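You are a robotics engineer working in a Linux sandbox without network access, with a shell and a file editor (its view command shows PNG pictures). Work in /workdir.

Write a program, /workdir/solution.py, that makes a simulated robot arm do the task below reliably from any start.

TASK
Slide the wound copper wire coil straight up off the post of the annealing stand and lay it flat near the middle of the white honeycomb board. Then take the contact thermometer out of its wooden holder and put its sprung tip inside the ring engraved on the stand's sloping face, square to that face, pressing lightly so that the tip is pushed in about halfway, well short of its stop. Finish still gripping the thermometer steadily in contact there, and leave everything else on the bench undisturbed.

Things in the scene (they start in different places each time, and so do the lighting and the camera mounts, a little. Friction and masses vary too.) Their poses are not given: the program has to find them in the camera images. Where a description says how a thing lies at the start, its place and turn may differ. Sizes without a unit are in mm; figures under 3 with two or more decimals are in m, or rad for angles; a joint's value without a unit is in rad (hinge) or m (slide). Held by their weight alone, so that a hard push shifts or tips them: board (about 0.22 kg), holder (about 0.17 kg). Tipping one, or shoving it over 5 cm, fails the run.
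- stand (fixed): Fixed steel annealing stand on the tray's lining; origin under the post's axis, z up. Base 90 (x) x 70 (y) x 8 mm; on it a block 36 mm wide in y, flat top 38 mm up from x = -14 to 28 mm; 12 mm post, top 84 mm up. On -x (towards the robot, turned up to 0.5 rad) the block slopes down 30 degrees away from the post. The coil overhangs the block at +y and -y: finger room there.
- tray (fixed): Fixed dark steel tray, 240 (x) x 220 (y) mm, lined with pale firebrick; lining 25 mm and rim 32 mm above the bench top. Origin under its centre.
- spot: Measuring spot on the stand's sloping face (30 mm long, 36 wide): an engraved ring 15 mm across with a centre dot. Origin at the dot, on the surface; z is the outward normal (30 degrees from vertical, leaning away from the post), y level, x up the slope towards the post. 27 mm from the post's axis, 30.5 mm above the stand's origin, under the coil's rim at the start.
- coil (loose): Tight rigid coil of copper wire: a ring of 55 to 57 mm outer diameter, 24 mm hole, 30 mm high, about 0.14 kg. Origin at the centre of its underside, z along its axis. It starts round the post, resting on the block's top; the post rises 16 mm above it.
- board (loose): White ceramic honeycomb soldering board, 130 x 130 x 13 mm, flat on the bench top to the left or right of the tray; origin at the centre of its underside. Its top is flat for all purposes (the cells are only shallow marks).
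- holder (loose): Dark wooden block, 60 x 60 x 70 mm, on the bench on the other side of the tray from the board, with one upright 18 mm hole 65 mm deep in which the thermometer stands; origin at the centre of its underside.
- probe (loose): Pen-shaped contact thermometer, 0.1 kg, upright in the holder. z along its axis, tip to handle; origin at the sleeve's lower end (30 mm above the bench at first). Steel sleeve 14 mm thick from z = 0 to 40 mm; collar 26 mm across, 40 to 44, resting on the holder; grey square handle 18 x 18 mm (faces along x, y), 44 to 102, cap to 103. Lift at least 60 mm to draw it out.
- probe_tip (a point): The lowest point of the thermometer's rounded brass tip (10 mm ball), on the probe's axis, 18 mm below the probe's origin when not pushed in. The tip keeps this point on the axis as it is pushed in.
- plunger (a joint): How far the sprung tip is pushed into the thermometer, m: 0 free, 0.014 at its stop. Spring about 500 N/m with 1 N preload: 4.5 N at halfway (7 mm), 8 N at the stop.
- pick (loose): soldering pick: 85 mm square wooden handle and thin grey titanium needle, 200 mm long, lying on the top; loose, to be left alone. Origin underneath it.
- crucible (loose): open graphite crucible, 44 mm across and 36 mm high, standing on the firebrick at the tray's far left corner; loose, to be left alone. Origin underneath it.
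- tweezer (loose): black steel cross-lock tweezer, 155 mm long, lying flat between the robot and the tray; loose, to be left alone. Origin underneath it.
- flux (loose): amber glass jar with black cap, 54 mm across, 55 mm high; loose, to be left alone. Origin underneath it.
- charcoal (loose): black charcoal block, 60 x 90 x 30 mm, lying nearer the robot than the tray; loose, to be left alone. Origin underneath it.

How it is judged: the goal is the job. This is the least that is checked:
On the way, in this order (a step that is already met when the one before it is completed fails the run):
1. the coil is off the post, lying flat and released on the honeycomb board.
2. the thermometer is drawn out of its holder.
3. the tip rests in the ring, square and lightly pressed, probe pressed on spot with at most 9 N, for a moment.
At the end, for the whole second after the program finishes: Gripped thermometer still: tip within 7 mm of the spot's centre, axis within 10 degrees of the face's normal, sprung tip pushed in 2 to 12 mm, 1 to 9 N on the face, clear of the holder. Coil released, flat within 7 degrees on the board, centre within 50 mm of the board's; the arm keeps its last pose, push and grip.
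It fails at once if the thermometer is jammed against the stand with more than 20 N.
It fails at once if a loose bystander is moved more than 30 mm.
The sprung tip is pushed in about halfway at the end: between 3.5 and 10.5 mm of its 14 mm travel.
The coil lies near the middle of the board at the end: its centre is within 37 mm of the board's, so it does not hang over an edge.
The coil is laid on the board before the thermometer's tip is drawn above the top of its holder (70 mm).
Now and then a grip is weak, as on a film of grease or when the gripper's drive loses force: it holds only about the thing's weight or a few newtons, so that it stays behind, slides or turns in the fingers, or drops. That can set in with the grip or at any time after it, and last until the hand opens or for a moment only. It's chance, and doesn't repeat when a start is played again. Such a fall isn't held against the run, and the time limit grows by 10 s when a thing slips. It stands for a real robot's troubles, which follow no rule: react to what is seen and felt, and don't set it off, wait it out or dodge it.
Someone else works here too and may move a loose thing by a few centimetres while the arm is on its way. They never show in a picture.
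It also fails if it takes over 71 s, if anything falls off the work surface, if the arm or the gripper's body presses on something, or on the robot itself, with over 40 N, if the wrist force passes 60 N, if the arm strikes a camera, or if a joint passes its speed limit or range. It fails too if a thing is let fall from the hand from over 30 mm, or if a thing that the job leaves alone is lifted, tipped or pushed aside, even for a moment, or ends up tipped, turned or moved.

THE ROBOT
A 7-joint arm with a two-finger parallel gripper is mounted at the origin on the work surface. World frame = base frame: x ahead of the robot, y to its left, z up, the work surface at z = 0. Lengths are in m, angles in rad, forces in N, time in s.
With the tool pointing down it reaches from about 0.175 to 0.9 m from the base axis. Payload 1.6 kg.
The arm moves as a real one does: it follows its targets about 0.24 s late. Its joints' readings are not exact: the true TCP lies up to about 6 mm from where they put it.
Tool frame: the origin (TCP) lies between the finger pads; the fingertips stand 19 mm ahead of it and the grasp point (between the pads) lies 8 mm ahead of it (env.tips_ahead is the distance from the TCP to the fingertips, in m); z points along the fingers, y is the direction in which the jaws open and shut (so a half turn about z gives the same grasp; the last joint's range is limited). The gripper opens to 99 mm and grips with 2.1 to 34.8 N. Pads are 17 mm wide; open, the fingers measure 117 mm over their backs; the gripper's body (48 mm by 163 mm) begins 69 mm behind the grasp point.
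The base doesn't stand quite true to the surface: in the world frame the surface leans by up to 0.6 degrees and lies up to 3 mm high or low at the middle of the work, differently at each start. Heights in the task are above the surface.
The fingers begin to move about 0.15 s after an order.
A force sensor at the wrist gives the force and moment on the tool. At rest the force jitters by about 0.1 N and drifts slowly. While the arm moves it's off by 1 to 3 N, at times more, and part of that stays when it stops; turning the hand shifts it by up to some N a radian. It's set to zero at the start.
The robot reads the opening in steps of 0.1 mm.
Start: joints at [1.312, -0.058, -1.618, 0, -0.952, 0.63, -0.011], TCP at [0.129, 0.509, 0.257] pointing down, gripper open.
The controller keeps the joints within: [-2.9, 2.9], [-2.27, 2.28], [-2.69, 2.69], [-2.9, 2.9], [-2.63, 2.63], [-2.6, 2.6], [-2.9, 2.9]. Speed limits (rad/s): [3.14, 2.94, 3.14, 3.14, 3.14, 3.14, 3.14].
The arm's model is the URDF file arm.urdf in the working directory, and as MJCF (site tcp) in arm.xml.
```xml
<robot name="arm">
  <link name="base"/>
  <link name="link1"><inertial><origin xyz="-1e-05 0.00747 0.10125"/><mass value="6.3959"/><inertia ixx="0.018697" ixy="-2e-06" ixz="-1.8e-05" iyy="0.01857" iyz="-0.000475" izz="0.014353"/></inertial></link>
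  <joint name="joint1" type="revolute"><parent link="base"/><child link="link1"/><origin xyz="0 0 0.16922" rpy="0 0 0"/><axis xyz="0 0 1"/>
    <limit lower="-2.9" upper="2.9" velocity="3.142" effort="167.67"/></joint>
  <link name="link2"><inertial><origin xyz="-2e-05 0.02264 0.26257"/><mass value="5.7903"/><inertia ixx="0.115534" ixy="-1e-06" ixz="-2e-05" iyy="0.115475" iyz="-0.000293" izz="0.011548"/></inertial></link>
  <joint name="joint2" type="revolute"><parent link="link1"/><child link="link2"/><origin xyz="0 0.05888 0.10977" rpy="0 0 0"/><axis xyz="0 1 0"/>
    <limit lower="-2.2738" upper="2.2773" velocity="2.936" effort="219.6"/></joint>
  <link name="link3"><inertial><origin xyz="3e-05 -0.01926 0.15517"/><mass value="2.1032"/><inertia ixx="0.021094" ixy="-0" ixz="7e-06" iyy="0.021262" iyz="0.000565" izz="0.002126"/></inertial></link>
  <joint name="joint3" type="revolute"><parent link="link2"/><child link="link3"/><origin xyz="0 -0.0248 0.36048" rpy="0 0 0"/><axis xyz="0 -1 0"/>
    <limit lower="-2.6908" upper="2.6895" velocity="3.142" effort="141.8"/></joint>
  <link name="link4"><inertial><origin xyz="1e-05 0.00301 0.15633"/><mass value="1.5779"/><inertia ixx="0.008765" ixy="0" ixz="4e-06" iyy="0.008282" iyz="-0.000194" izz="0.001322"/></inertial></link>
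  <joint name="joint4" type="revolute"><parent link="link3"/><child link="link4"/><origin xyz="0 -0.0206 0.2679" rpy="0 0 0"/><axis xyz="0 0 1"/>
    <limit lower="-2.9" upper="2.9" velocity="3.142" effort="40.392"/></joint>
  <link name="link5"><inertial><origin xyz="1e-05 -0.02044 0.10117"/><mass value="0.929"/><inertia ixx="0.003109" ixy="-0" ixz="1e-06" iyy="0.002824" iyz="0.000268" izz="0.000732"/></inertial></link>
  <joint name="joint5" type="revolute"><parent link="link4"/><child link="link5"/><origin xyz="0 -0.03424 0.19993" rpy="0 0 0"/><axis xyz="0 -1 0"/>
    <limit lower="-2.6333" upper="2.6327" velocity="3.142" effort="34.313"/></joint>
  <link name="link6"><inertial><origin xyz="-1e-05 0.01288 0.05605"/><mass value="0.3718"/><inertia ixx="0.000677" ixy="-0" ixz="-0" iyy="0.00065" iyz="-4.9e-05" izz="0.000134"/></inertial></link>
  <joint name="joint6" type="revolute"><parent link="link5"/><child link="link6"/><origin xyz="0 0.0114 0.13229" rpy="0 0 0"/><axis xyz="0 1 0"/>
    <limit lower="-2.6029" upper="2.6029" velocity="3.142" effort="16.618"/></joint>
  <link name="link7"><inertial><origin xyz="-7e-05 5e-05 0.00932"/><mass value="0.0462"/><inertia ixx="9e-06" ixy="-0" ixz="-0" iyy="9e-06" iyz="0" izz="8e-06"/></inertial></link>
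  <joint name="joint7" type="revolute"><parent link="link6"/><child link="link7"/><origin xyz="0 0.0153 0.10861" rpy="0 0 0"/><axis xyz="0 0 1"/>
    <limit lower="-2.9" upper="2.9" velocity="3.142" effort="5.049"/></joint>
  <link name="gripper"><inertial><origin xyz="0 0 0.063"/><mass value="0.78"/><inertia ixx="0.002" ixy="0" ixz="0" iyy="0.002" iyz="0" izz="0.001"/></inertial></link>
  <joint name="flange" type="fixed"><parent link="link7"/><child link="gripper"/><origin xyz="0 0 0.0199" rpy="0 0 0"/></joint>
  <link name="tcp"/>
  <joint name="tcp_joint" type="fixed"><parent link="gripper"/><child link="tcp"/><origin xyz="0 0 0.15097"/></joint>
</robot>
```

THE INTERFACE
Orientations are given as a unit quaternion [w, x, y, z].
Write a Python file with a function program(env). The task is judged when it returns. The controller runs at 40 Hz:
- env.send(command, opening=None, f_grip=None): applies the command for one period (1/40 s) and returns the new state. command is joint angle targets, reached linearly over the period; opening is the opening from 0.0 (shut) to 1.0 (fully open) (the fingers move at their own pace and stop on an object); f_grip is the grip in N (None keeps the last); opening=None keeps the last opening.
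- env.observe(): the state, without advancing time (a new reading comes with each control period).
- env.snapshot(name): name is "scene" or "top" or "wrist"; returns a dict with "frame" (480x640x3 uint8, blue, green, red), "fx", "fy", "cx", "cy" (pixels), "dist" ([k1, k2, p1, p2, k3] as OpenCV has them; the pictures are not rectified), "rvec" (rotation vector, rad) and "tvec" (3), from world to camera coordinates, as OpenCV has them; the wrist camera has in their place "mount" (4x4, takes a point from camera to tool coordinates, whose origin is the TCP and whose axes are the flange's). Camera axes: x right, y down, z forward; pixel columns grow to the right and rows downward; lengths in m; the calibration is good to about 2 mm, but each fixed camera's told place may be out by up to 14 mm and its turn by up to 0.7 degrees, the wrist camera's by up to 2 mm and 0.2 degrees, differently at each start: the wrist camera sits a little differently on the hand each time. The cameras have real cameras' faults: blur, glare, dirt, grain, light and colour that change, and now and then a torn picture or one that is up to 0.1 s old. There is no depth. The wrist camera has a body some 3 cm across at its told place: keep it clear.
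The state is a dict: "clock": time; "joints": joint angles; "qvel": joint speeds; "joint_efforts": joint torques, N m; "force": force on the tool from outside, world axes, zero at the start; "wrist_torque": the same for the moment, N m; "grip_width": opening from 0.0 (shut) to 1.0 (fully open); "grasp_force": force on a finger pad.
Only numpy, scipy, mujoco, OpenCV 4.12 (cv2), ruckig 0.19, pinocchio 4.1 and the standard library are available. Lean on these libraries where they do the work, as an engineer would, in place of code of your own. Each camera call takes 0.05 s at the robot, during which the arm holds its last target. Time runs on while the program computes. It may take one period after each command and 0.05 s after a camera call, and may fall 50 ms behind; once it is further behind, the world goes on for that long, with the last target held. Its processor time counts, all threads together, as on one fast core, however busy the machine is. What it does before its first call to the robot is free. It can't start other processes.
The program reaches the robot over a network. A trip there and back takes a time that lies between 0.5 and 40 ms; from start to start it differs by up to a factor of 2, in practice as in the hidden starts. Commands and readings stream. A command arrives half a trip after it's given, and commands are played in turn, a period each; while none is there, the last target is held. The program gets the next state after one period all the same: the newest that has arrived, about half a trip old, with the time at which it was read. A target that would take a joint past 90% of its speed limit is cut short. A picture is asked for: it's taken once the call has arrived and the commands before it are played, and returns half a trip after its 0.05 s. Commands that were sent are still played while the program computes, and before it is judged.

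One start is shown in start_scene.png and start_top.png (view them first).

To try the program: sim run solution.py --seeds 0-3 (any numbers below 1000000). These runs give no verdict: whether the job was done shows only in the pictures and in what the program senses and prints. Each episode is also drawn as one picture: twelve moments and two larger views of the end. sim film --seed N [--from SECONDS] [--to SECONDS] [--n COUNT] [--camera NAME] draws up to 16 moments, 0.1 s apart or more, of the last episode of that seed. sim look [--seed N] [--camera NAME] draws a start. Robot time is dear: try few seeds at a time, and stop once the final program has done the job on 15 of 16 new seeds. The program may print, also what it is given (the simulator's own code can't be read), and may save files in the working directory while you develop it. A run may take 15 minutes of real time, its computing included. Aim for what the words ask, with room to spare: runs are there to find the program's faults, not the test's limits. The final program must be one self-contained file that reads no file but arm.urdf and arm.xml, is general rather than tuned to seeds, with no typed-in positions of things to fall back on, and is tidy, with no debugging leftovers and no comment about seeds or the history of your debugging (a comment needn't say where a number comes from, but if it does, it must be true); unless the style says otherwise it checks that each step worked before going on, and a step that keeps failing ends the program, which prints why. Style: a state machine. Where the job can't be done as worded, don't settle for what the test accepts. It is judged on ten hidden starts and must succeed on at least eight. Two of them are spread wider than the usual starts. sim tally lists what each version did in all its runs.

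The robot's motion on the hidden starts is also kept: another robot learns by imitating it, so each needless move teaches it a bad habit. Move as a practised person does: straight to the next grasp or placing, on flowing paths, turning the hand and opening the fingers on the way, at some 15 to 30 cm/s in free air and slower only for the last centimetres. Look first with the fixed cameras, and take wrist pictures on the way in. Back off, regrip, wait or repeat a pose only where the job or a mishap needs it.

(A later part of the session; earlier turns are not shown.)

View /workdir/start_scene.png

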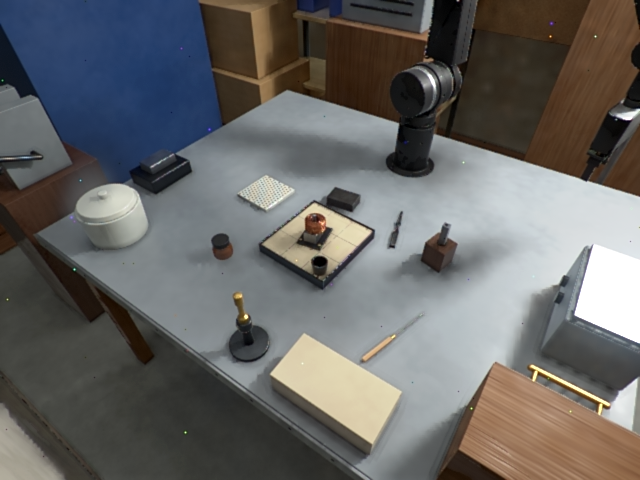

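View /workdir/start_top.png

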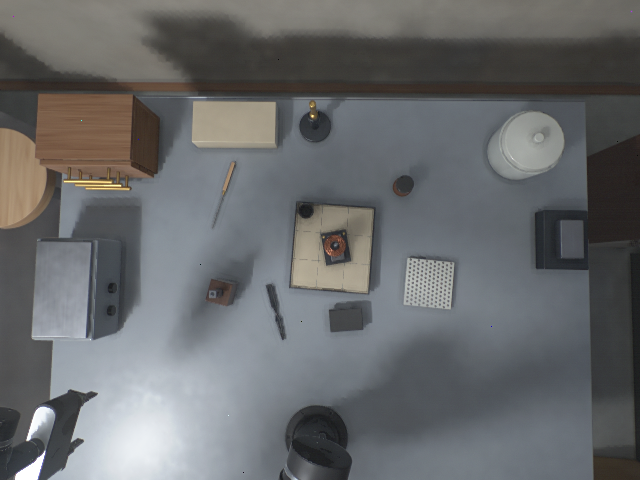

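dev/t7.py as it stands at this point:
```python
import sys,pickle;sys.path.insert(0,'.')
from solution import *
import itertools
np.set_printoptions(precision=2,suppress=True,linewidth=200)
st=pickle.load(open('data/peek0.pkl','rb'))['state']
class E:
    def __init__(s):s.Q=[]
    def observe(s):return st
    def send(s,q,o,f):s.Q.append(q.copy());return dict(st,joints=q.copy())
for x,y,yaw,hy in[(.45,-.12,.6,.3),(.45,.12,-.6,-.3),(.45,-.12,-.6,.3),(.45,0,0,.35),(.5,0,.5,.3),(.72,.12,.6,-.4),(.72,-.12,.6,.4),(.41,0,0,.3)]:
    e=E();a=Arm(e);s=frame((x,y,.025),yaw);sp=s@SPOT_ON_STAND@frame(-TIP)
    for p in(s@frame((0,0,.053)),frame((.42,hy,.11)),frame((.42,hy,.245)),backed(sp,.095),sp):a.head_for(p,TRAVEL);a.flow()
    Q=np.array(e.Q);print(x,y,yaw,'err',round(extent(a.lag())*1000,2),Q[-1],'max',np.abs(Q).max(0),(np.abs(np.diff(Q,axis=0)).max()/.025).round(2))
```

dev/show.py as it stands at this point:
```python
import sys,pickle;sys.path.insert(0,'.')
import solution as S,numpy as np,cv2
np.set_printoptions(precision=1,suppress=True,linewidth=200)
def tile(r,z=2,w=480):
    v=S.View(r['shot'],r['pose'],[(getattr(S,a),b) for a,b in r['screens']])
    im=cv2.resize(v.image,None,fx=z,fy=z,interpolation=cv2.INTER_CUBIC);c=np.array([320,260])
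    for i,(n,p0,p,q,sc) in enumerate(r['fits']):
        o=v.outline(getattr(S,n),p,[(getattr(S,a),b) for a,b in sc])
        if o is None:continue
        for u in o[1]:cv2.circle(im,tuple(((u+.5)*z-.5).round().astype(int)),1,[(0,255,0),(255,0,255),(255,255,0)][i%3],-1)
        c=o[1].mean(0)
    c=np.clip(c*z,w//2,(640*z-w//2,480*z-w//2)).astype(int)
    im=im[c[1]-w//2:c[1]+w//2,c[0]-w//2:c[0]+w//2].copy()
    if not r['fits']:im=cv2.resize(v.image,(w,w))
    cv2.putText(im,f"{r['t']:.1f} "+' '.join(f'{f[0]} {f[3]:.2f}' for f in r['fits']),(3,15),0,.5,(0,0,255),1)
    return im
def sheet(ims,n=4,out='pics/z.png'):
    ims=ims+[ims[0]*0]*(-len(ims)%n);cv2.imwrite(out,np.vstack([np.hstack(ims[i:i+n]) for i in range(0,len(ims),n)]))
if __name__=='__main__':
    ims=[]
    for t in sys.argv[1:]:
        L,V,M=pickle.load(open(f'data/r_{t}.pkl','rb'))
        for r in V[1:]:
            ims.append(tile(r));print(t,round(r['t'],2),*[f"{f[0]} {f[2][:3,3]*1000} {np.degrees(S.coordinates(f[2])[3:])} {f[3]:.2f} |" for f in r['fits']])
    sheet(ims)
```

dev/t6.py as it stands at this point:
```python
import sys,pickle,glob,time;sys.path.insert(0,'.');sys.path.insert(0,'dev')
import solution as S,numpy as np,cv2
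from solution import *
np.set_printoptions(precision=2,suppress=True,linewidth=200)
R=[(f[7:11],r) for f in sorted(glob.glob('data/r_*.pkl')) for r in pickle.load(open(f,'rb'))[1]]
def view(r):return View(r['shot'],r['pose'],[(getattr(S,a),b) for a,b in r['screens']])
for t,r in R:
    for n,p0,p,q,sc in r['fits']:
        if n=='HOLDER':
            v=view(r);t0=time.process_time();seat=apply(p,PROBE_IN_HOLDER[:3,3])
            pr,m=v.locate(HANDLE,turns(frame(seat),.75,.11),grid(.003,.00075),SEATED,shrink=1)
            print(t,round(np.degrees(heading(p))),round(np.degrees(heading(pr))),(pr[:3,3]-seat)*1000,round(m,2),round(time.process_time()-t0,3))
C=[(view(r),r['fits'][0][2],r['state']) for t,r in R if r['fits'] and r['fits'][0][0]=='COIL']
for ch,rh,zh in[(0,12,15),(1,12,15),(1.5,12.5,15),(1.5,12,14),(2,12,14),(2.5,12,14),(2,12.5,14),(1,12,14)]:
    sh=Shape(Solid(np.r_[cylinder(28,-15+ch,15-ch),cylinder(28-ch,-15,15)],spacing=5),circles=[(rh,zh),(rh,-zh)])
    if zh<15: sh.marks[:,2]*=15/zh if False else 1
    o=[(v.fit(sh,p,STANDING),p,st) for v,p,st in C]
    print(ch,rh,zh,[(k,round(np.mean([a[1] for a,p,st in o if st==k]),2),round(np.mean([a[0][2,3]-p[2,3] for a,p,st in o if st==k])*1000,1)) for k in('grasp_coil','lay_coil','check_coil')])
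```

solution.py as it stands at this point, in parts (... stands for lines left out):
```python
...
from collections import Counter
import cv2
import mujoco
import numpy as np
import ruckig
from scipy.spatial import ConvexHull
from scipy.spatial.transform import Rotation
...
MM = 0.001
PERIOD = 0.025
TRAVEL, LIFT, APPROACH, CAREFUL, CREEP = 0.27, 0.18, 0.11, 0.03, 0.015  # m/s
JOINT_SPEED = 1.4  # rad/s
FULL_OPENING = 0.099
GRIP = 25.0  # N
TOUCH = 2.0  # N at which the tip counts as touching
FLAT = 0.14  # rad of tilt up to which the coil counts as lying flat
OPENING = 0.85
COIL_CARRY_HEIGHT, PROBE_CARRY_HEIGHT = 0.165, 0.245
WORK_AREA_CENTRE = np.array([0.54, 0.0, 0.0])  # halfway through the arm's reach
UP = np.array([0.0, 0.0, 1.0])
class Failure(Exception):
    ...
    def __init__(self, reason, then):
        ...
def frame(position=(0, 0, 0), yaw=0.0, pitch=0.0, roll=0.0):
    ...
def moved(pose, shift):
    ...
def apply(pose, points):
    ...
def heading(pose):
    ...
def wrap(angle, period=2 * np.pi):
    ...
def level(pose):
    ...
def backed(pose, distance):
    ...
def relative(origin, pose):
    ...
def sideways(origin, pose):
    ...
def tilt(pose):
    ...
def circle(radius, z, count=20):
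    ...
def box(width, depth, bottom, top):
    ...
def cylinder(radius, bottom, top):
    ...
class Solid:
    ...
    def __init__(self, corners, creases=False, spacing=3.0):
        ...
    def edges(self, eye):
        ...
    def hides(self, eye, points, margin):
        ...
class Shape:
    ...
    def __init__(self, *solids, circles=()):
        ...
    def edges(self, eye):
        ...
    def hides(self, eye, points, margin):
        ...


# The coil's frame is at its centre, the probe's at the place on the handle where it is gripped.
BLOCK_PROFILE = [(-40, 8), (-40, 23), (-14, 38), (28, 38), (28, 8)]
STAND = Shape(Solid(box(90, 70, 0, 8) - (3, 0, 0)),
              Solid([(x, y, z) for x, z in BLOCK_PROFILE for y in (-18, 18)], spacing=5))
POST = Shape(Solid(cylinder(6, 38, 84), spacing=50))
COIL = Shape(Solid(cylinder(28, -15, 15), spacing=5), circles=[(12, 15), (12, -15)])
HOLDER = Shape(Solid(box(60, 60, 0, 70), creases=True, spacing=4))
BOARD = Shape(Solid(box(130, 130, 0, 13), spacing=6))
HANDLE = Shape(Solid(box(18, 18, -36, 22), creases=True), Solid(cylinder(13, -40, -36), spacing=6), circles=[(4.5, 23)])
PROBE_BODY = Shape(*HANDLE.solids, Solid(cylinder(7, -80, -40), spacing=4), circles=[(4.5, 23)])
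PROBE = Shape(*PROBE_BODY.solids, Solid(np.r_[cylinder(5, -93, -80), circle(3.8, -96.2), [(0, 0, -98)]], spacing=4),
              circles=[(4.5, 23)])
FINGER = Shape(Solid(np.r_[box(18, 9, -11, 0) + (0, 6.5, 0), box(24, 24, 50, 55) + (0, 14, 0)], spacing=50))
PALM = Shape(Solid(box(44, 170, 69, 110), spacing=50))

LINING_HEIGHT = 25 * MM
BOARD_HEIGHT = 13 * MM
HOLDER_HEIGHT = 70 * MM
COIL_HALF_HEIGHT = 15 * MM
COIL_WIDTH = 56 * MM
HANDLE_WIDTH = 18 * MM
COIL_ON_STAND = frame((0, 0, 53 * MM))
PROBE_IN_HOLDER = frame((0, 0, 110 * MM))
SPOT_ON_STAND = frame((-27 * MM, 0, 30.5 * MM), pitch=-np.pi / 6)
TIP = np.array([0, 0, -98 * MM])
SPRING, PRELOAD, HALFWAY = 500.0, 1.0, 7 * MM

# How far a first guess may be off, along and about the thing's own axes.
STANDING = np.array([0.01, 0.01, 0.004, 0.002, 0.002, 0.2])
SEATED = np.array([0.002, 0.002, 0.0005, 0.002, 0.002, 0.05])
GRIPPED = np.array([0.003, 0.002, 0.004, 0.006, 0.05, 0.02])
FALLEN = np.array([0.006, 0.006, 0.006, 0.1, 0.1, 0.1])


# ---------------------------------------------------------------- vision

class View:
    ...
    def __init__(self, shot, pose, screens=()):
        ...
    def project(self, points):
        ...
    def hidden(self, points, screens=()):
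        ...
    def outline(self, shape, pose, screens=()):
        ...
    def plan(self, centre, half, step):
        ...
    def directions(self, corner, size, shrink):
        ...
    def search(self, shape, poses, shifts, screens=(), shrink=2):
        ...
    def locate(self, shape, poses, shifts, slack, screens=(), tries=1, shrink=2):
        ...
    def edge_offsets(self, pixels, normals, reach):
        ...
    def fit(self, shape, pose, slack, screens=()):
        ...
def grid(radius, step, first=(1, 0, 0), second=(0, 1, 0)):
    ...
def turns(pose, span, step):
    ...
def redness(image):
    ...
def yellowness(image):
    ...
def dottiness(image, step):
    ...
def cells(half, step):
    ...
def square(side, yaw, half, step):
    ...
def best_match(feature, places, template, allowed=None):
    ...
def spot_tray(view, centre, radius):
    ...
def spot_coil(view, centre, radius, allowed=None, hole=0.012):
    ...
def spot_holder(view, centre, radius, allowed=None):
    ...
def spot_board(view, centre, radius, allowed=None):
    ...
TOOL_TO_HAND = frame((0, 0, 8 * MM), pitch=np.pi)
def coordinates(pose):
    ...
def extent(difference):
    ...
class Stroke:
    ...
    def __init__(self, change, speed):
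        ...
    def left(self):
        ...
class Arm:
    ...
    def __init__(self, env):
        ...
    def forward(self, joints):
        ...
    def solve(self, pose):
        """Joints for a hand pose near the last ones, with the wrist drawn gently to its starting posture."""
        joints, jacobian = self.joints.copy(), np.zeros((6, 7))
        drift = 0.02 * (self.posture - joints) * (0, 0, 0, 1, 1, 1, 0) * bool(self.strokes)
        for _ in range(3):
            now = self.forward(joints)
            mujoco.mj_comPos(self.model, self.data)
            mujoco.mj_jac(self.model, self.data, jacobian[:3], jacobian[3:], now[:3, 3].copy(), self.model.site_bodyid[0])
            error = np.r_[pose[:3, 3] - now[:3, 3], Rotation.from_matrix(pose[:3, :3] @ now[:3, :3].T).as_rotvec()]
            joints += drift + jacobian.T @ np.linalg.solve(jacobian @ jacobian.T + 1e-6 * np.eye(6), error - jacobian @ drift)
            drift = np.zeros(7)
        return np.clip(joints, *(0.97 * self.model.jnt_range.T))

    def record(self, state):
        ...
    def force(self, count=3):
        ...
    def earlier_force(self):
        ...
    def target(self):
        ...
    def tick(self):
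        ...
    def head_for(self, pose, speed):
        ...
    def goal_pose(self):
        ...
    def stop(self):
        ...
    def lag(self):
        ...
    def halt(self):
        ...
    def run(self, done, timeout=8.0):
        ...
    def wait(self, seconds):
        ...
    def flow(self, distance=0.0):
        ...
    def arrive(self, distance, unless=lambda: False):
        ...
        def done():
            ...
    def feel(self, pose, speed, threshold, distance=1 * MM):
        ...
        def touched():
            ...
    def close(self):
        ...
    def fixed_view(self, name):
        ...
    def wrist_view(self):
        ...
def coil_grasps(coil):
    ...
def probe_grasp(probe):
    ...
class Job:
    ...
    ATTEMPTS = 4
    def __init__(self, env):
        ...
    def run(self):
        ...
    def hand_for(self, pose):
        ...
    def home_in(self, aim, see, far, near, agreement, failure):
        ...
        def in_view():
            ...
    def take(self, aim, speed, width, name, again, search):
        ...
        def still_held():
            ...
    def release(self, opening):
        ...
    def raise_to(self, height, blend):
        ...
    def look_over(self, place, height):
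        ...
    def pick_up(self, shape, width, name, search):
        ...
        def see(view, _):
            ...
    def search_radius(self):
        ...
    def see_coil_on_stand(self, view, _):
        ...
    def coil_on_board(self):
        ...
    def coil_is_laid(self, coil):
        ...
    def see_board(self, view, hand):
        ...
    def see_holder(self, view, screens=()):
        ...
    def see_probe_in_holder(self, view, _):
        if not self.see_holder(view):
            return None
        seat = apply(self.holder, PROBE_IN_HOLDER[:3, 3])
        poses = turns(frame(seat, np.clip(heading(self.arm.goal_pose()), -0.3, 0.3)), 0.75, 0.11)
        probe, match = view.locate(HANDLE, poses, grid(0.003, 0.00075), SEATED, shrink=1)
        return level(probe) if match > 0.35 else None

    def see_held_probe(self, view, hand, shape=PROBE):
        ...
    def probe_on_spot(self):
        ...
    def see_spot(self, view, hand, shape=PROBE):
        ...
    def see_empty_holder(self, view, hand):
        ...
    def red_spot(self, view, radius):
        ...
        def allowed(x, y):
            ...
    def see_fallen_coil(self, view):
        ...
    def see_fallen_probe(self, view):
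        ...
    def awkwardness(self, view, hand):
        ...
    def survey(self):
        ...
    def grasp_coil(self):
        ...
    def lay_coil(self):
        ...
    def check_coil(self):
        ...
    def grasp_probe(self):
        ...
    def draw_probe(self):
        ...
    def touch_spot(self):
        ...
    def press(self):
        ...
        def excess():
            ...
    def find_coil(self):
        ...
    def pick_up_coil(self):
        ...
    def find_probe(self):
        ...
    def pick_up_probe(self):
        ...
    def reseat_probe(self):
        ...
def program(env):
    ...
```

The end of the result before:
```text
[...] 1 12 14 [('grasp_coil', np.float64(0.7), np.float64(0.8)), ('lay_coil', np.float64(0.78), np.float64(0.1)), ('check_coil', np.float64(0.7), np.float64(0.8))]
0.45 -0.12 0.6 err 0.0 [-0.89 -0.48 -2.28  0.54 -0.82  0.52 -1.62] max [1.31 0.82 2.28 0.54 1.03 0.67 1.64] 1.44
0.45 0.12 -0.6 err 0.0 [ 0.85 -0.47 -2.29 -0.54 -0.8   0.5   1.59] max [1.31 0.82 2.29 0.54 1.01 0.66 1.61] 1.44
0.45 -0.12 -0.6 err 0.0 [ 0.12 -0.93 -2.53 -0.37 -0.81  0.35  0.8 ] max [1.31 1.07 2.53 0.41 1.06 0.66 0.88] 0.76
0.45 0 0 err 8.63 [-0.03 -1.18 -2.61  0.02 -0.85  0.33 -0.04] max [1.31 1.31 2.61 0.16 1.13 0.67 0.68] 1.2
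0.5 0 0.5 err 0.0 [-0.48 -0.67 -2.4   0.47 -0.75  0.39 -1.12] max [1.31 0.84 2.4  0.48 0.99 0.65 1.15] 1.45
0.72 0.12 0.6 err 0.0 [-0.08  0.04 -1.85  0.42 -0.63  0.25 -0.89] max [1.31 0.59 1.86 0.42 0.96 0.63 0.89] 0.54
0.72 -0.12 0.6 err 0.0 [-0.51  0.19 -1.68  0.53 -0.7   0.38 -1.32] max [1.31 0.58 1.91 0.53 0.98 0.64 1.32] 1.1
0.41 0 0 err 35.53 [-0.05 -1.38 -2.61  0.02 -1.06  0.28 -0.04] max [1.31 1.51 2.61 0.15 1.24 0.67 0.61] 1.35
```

```bash
cd /workdir; python - <<'E'
s=open('solution.py').read()
def rep(a,b):
    global s
    assert s.count(a)>=1,a
    s=s.replace(a,b)
rep("COIL = Shape(Solid(cylinder(28, -15, 15), spacing=5), circles=[(12, 15), (12, -15)])","COIL = Shape(Solid(np.r_[cylinder(28, -14, 14), cylinder(27, -15, 15)], spacing=6), circles=[(12, 14), (12, -14)])")
rep('''        drift = 0.02 * (self.posture - joints) * (0, 0, 0, 1, 1, 1, 0) * bool(self.strokes)
''','''        comfortable = np.clip(joints, *(0.83 * self.model.jnt_range.T))
        drift = 0.02 * (self.posture - joints) * (0, 0, 0, 1, 1, 1, 0) + 0.25 * (comfortable - joints)
        drift *= min(extent(self.goal - self.target()) / 0.03, 1)
''')
rep("with the wrist drawn gently to its starting posture","drifting away from their limits and to the wrist's first posture")
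open('solution.py','w').write(s)
E
python dev/t7.py
cat > dev/t6.py <<'E'
import sys,pickle,glob,time;sys.path.insert(0,'.');sys.path.insert(0,'dev')
import solution as S,numpy as np,cv2
from solution import *
from show import sheet
np.set_printoptions(precision=2,suppress=True,linewidth=200)
R=[(f[7:11],r) for f in sorted(glob.glob('data/r_*.pkl')) for r in pickle.load(open(f,'rb'))[1]]
def view(r):return View(r['shot'],r['pose'],[(getattr(S,a),b) for a,b in r['screens']])
TOP=Shape(Solid(box(17.5,17.5,21.5,22),spacing=1.5),circles=[(4.8,23)])
ims=[]
for t,r in R:
    for n,p0,p,q,sc in r['fits']:
        if n=='HOLDER':
            v=view(r);t0=time.process_time();seat=apply(p,PROBE_IN_HOLDER[:3,3]);o=[]
            for sh in(HANDLE,TOP):
                p1=v.search(sh,turns(frame(seat),.75,.11),grid(.003,.0005),shrink=1)[0]
                pr,m=v.fit(sh,p1,SEATED*[1,1,1,1,1,3]);o+=['|',round(np.degrees(heading(p1))),round(np.degrees(heading(pr))),round(m,2)]
            print(t,*o)
            im,_=v.plan(apply(pr,[0,0,.022]),(.02,.02),.000125);im=np.uint8(np.clip(im*130/im.mean(),0,255))
            c=(apply(pr,box(18,18,0,0)[[0,2,6,4]]*MM)-pr[:3,3])[:,1::-1]/.000125+160
            for u in c:cv2.circle(im,tuple(u.astype(int)),2,(0,255,0),-1)
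            ims.append(im)
sheet(ims,6)
E
python dev/t6.py
```

View /workdir/pics/z.png

```text
0.45 -0.12 0.6 err 0.0 [-0.89 -0.48 -2.28  0.54 -0.82  0.52 -1.62] max [1.31 0.82 2.28 0.54 1.03 0.68 1.64] 1.44
0.45 0.12 -0.6 err 0.0 [ 0.85 -0.47 -2.29 -0.54 -0.81  0.5   1.59] max [1.31 0.82 2.29 0.54 1.   0.67 1.61] 1.44
0.45 -0.12 -0.6 err 0.0 [ 0.14 -0.84 -2.47 -0.38 -0.98  0.15  0.84] max [1.31 1.03 2.47 0.41 1.11 0.67 0.89] 0.76
0.45 0 0 err 0.0 [-0.04 -1.03 -2.53  0.02 -1.06  0.06 -0.04] max [1.31 1.25 2.53 0.16 1.21 0.68 0.68] 1.2
0.5 0 0.5 err 0.0 [-0.49 -0.63 -2.37  0.48 -0.84  0.3  -1.13] max [1.31 0.84 2.37 0.48 0.99 0.66 1.16] 1.45
0.72 0.12 0.6 err 0.0 [-0.08  0.04 -1.85  0.42 -0.64  0.24 -0.89] max [1.31 0.58 1.85 0.42 0.96 0.64 0.89] 0.54
0.72 -0.12 0.6 err 0.0 [-0.51  0.19 -1.69  0.53 -0.68  0.39 -1.32] max [1.31 0.58 1.91 0.53 0.98 0.64 1.32] 1.1
0.41 0 0 err 0.0 [-0.05 -1.24 -2.59  0.02 -1.2   0.07 -0.05] max [1.31 1.41 2.59 0.15 1.33 0.68 0.61] 1.35
185b | -6 -7 0.77 | -6 -8 0.74
185b | -6 -8 0.66 | -6 -6 0.88
1c4d | 0 4 0.68 | 6 5 0.82
1c4d | 0 1 0.72 | 6 6 0.86
9b35 | -25 -21 0.63 | -6 -8 0.8
9b35 | -13 -9 0.57 | -6 -8 0.73
d2d5 | -25 -20 0.54 | 0 -4 0.7
d2d5 | -13 -11 0.65 | 0 -1 0.83
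dbaa | -13 -13 0.66 | -13 -14 0.7
dbaa | -13 -16 0.73 | -19 -16 0.73
e037 | 0 -1 0.55 | 0 -1 0.79
e037 | 13 11 0.49 | 0 0 0.71
f66b | -32 -30 0.64 | -19 -21 0.77
f66b | -32 -30 0.65 | -19 -20 0.8
```

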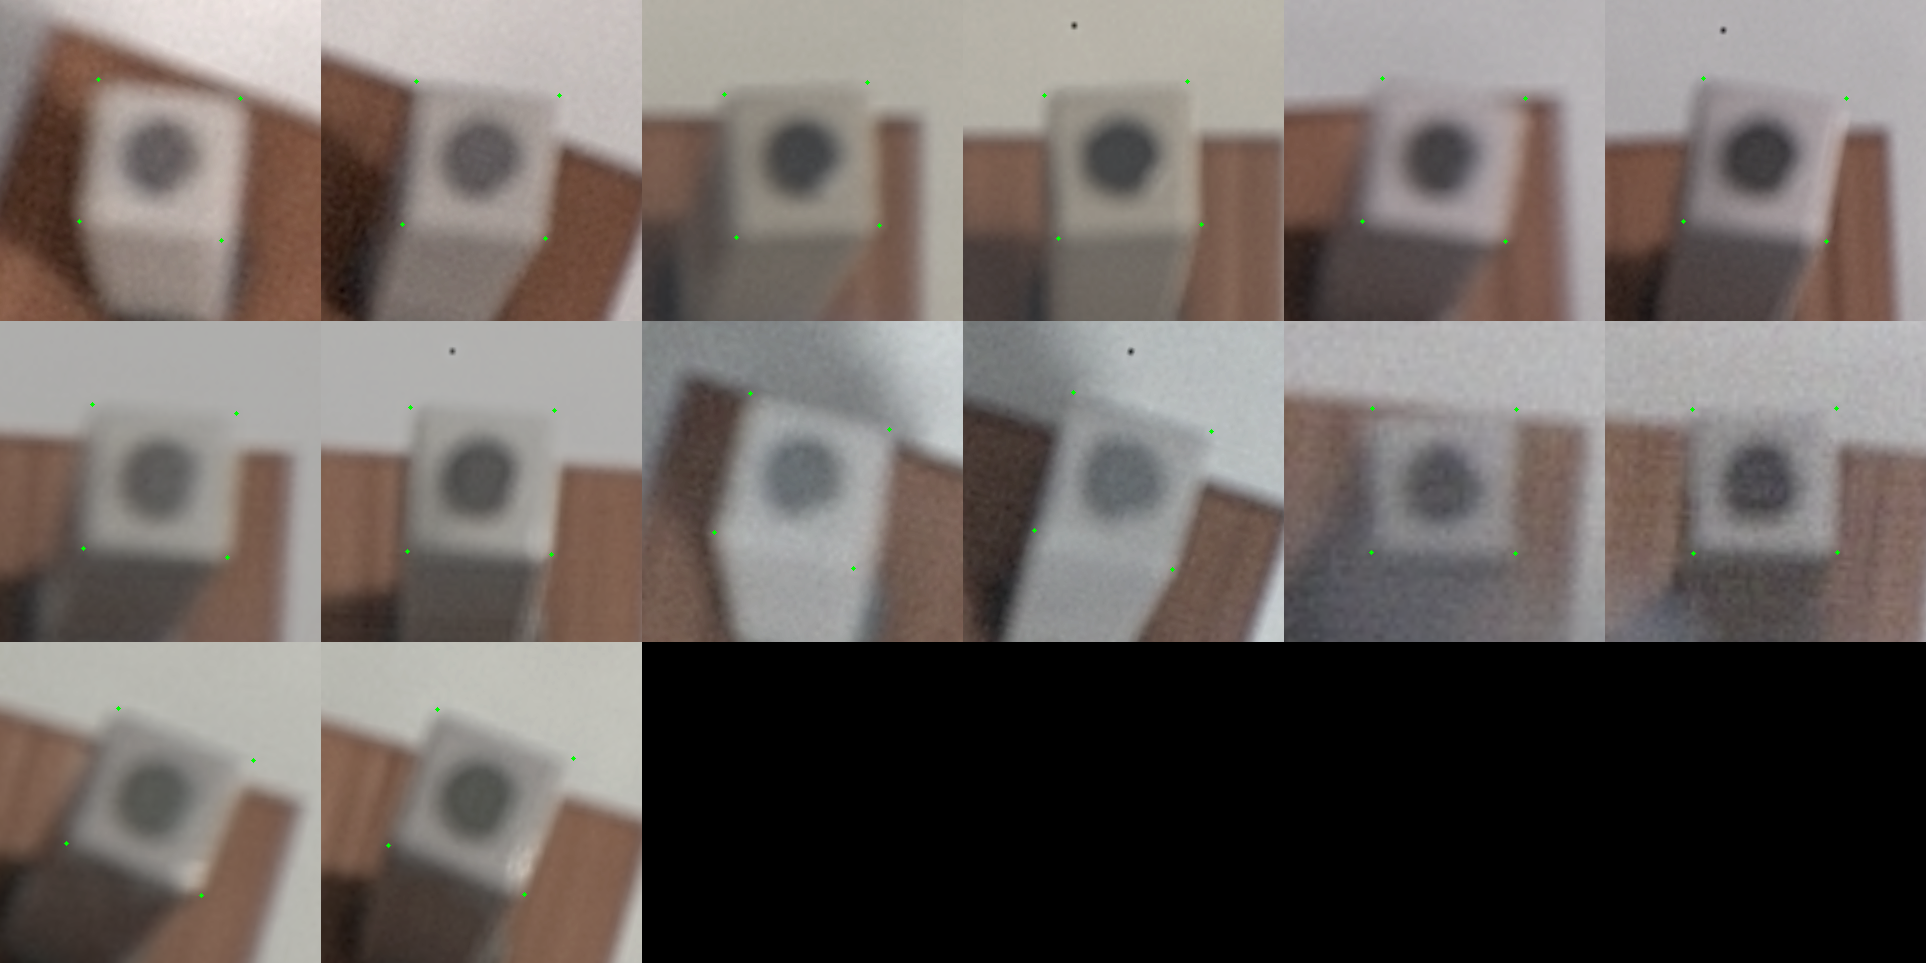

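```bash
cd /workdir; python - <<'E'
s=open('solution.py').read()
def rep(a,b):
    global s
    assert s.count(a)>=1,a
    s=s.replace(a,b)
rep("PROBE_BODY = Shape(","HANDLE_TOP = Shape(Solid(box(17.5, 17.5, 21.5, 22), spacing=1.5), circles=[(4.8, 23)])\nPROBE_BODY = Shape(")
rep("circles=[(4.5, 23)]","circles=[(4.8, 23)]")
rep("view.locate(HANDLE, poses, grid(0.003, 0.00075), SEATED, shrink=1)\n        return level(probe) if match > 0.35","view.locate(HANDLE_TOP, poses, grid(0.004, 0.0005), SEATED, shrink=1)\n        return level(probe) if match > 0.45")
rep("0.0005, 0.002, 0.002, 0.05])","0.0005, 0.002, 0.002, 0.15])")
open('solution.py','w').write(s)
E
sim run dev/rec.py --seeds 7-14 | grep -v drawn
```

```text
seed 7: ran (22.18 s, 0.07 s of it while the program computed)
  peaks (forces smoothed over 0.04 s; joint_speed as a share of its limit): {'wrist_N': 17.63, 'joint_speed': 0.39}
  printed:
    20.8 s: done.
    tag bac0 survey@0.0 grasp_coil@0.1 lay_coil@5.2 check_coil@9.5 grasp_probe@9.6 draw_probe@14.8 touch_spot@15.5 press@19.4
seed 8: ran (22.02 s, 0.05 s of it while the program computed)
  peaks (forces smoothed over 0.04 s; joint_speed as a share of its limit): {'wrist_N': 15.11, 'joint_speed': 0.25}; upsets: ['board was moved 16 mm at 6.9 s']
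  printed:
    20.7 s: done.
    tag f4cb survey@0.0 grasp_coil@0.1 lay_coil@5.0 check_coil@9.5 grasp_probe@9.6 draw_probe@14.9 touch_spot@15.6 press@19.0
seed 9: ran (22.09 s)
  peaks (forces smoothed over 0.04 s; joint_speed as a share of its limit): {'wrist_N': 16.94, 'joint_speed': 0.2}; upsets: ['board was moved 22 mm at 7.2 s']
  printed:
    20.8 s: done.
    tag 0afa survey@0.0 grasp_coil@0.1 lay_coil@5.4 check_coil@9.8 grasp_probe@9.8 draw_probe@15.1 touch_spot@15.8 press@19.3
seed 10: ran (21.44 s, 0.05 s of it while the program computed)
  peaks (forces smoothed over 0.04 s; joint_speed as a share of its limit): {'wrist_N': 16.86, 'joint_speed': 0.23}
  printed:
    20.1 s: done.
    tag 4453 survey@0.0 grasp_coil@0.1 lay_coil@5.0 check_coil@9.3 grasp_probe@9.4 draw_probe@14.6 touch_spot@15.3 press@18.4
seed 11: ran (26.82 s, 0.07 s of it while the program computed)
  peaks (forces smoothed over 0.04 s; joint_speed as a share of its limit): {'wrist_N': 14.86, 'joint_speed': 0.27}
  printed:
    5.9 s, lay_coil: the coil slipped out of the fingers
    25.5 s: done.
    tag d97c survey@0.0 grasp_coil@0.1 lay_coil@5.3 find_coil@5.9 pick_up_coil@6.8 lay_coil@10.1 check_coil@14.2 grasp_probe@14.3 draw_probe@19.6 touch_spot@20.3 press@23.9
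seed 12: ran (28.02 s, 0.07 s of it while the program computed)
  peaks (forces smoothed over 0.04 s; joint_speed as a share of its limit): {'wrist_N': 9.59, 'joint_speed': 0.45}
  printed:
    5.5 s, lay_coil: the coil slipped out of the fingers
    26.7 s: done.
    tag 2daa survey@0.0 grasp_coil@0.1 lay_coil@4.9 find_coil@5.5 pick_up_coil@6.3 lay_coil@10.6 check_coil@15.9 grasp_probe@16.0 draw_probe@21.2 touch_spot@21.9 press@25.5
seed 13: ran (21.36 s)
  peaks (forces smoothed over 0.04 s; joint_speed as a share of its limit): {'wrist_N': 15.0, 'joint_speed': 0.42}; upsets: ['board was moved 32 mm at 6.5 s']
  printed:
    20.0 s: done.
    tag 0de8 survey@0.0 grasp_coil@0.1 lay_coil@5.1 check_coil@9.4 grasp_probe@9.4 draw_probe@14.6 touch_spot@15.4 press@18.6
seed 14: ran (29.04 s)
  peaks (forces smoothed over 0.04 s; joint_speed as a share of its limit): {'wrist_N': 9.71, 'joint_speed': 0.37}
  printed:
    14.9 s, draw_probe: the thermometer slipped out of the fingers
    18.5 s, draw_probe: the thermometer slipped out of the fingers
    27.7 s: done.
    tag 2753 survey@0.0 grasp_coil@0.1 lay_coil@5.0 check_coil@8.9 grasp_probe@9.0 draw_probe@14.3 find_probe@14.9 grasp_probe@15.7 draw_probe@17.9 find_probe@18.5 grasp_probe@19.3 draw_probe@21.6 touch_spot@22.3 press@26.2
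8 run
```

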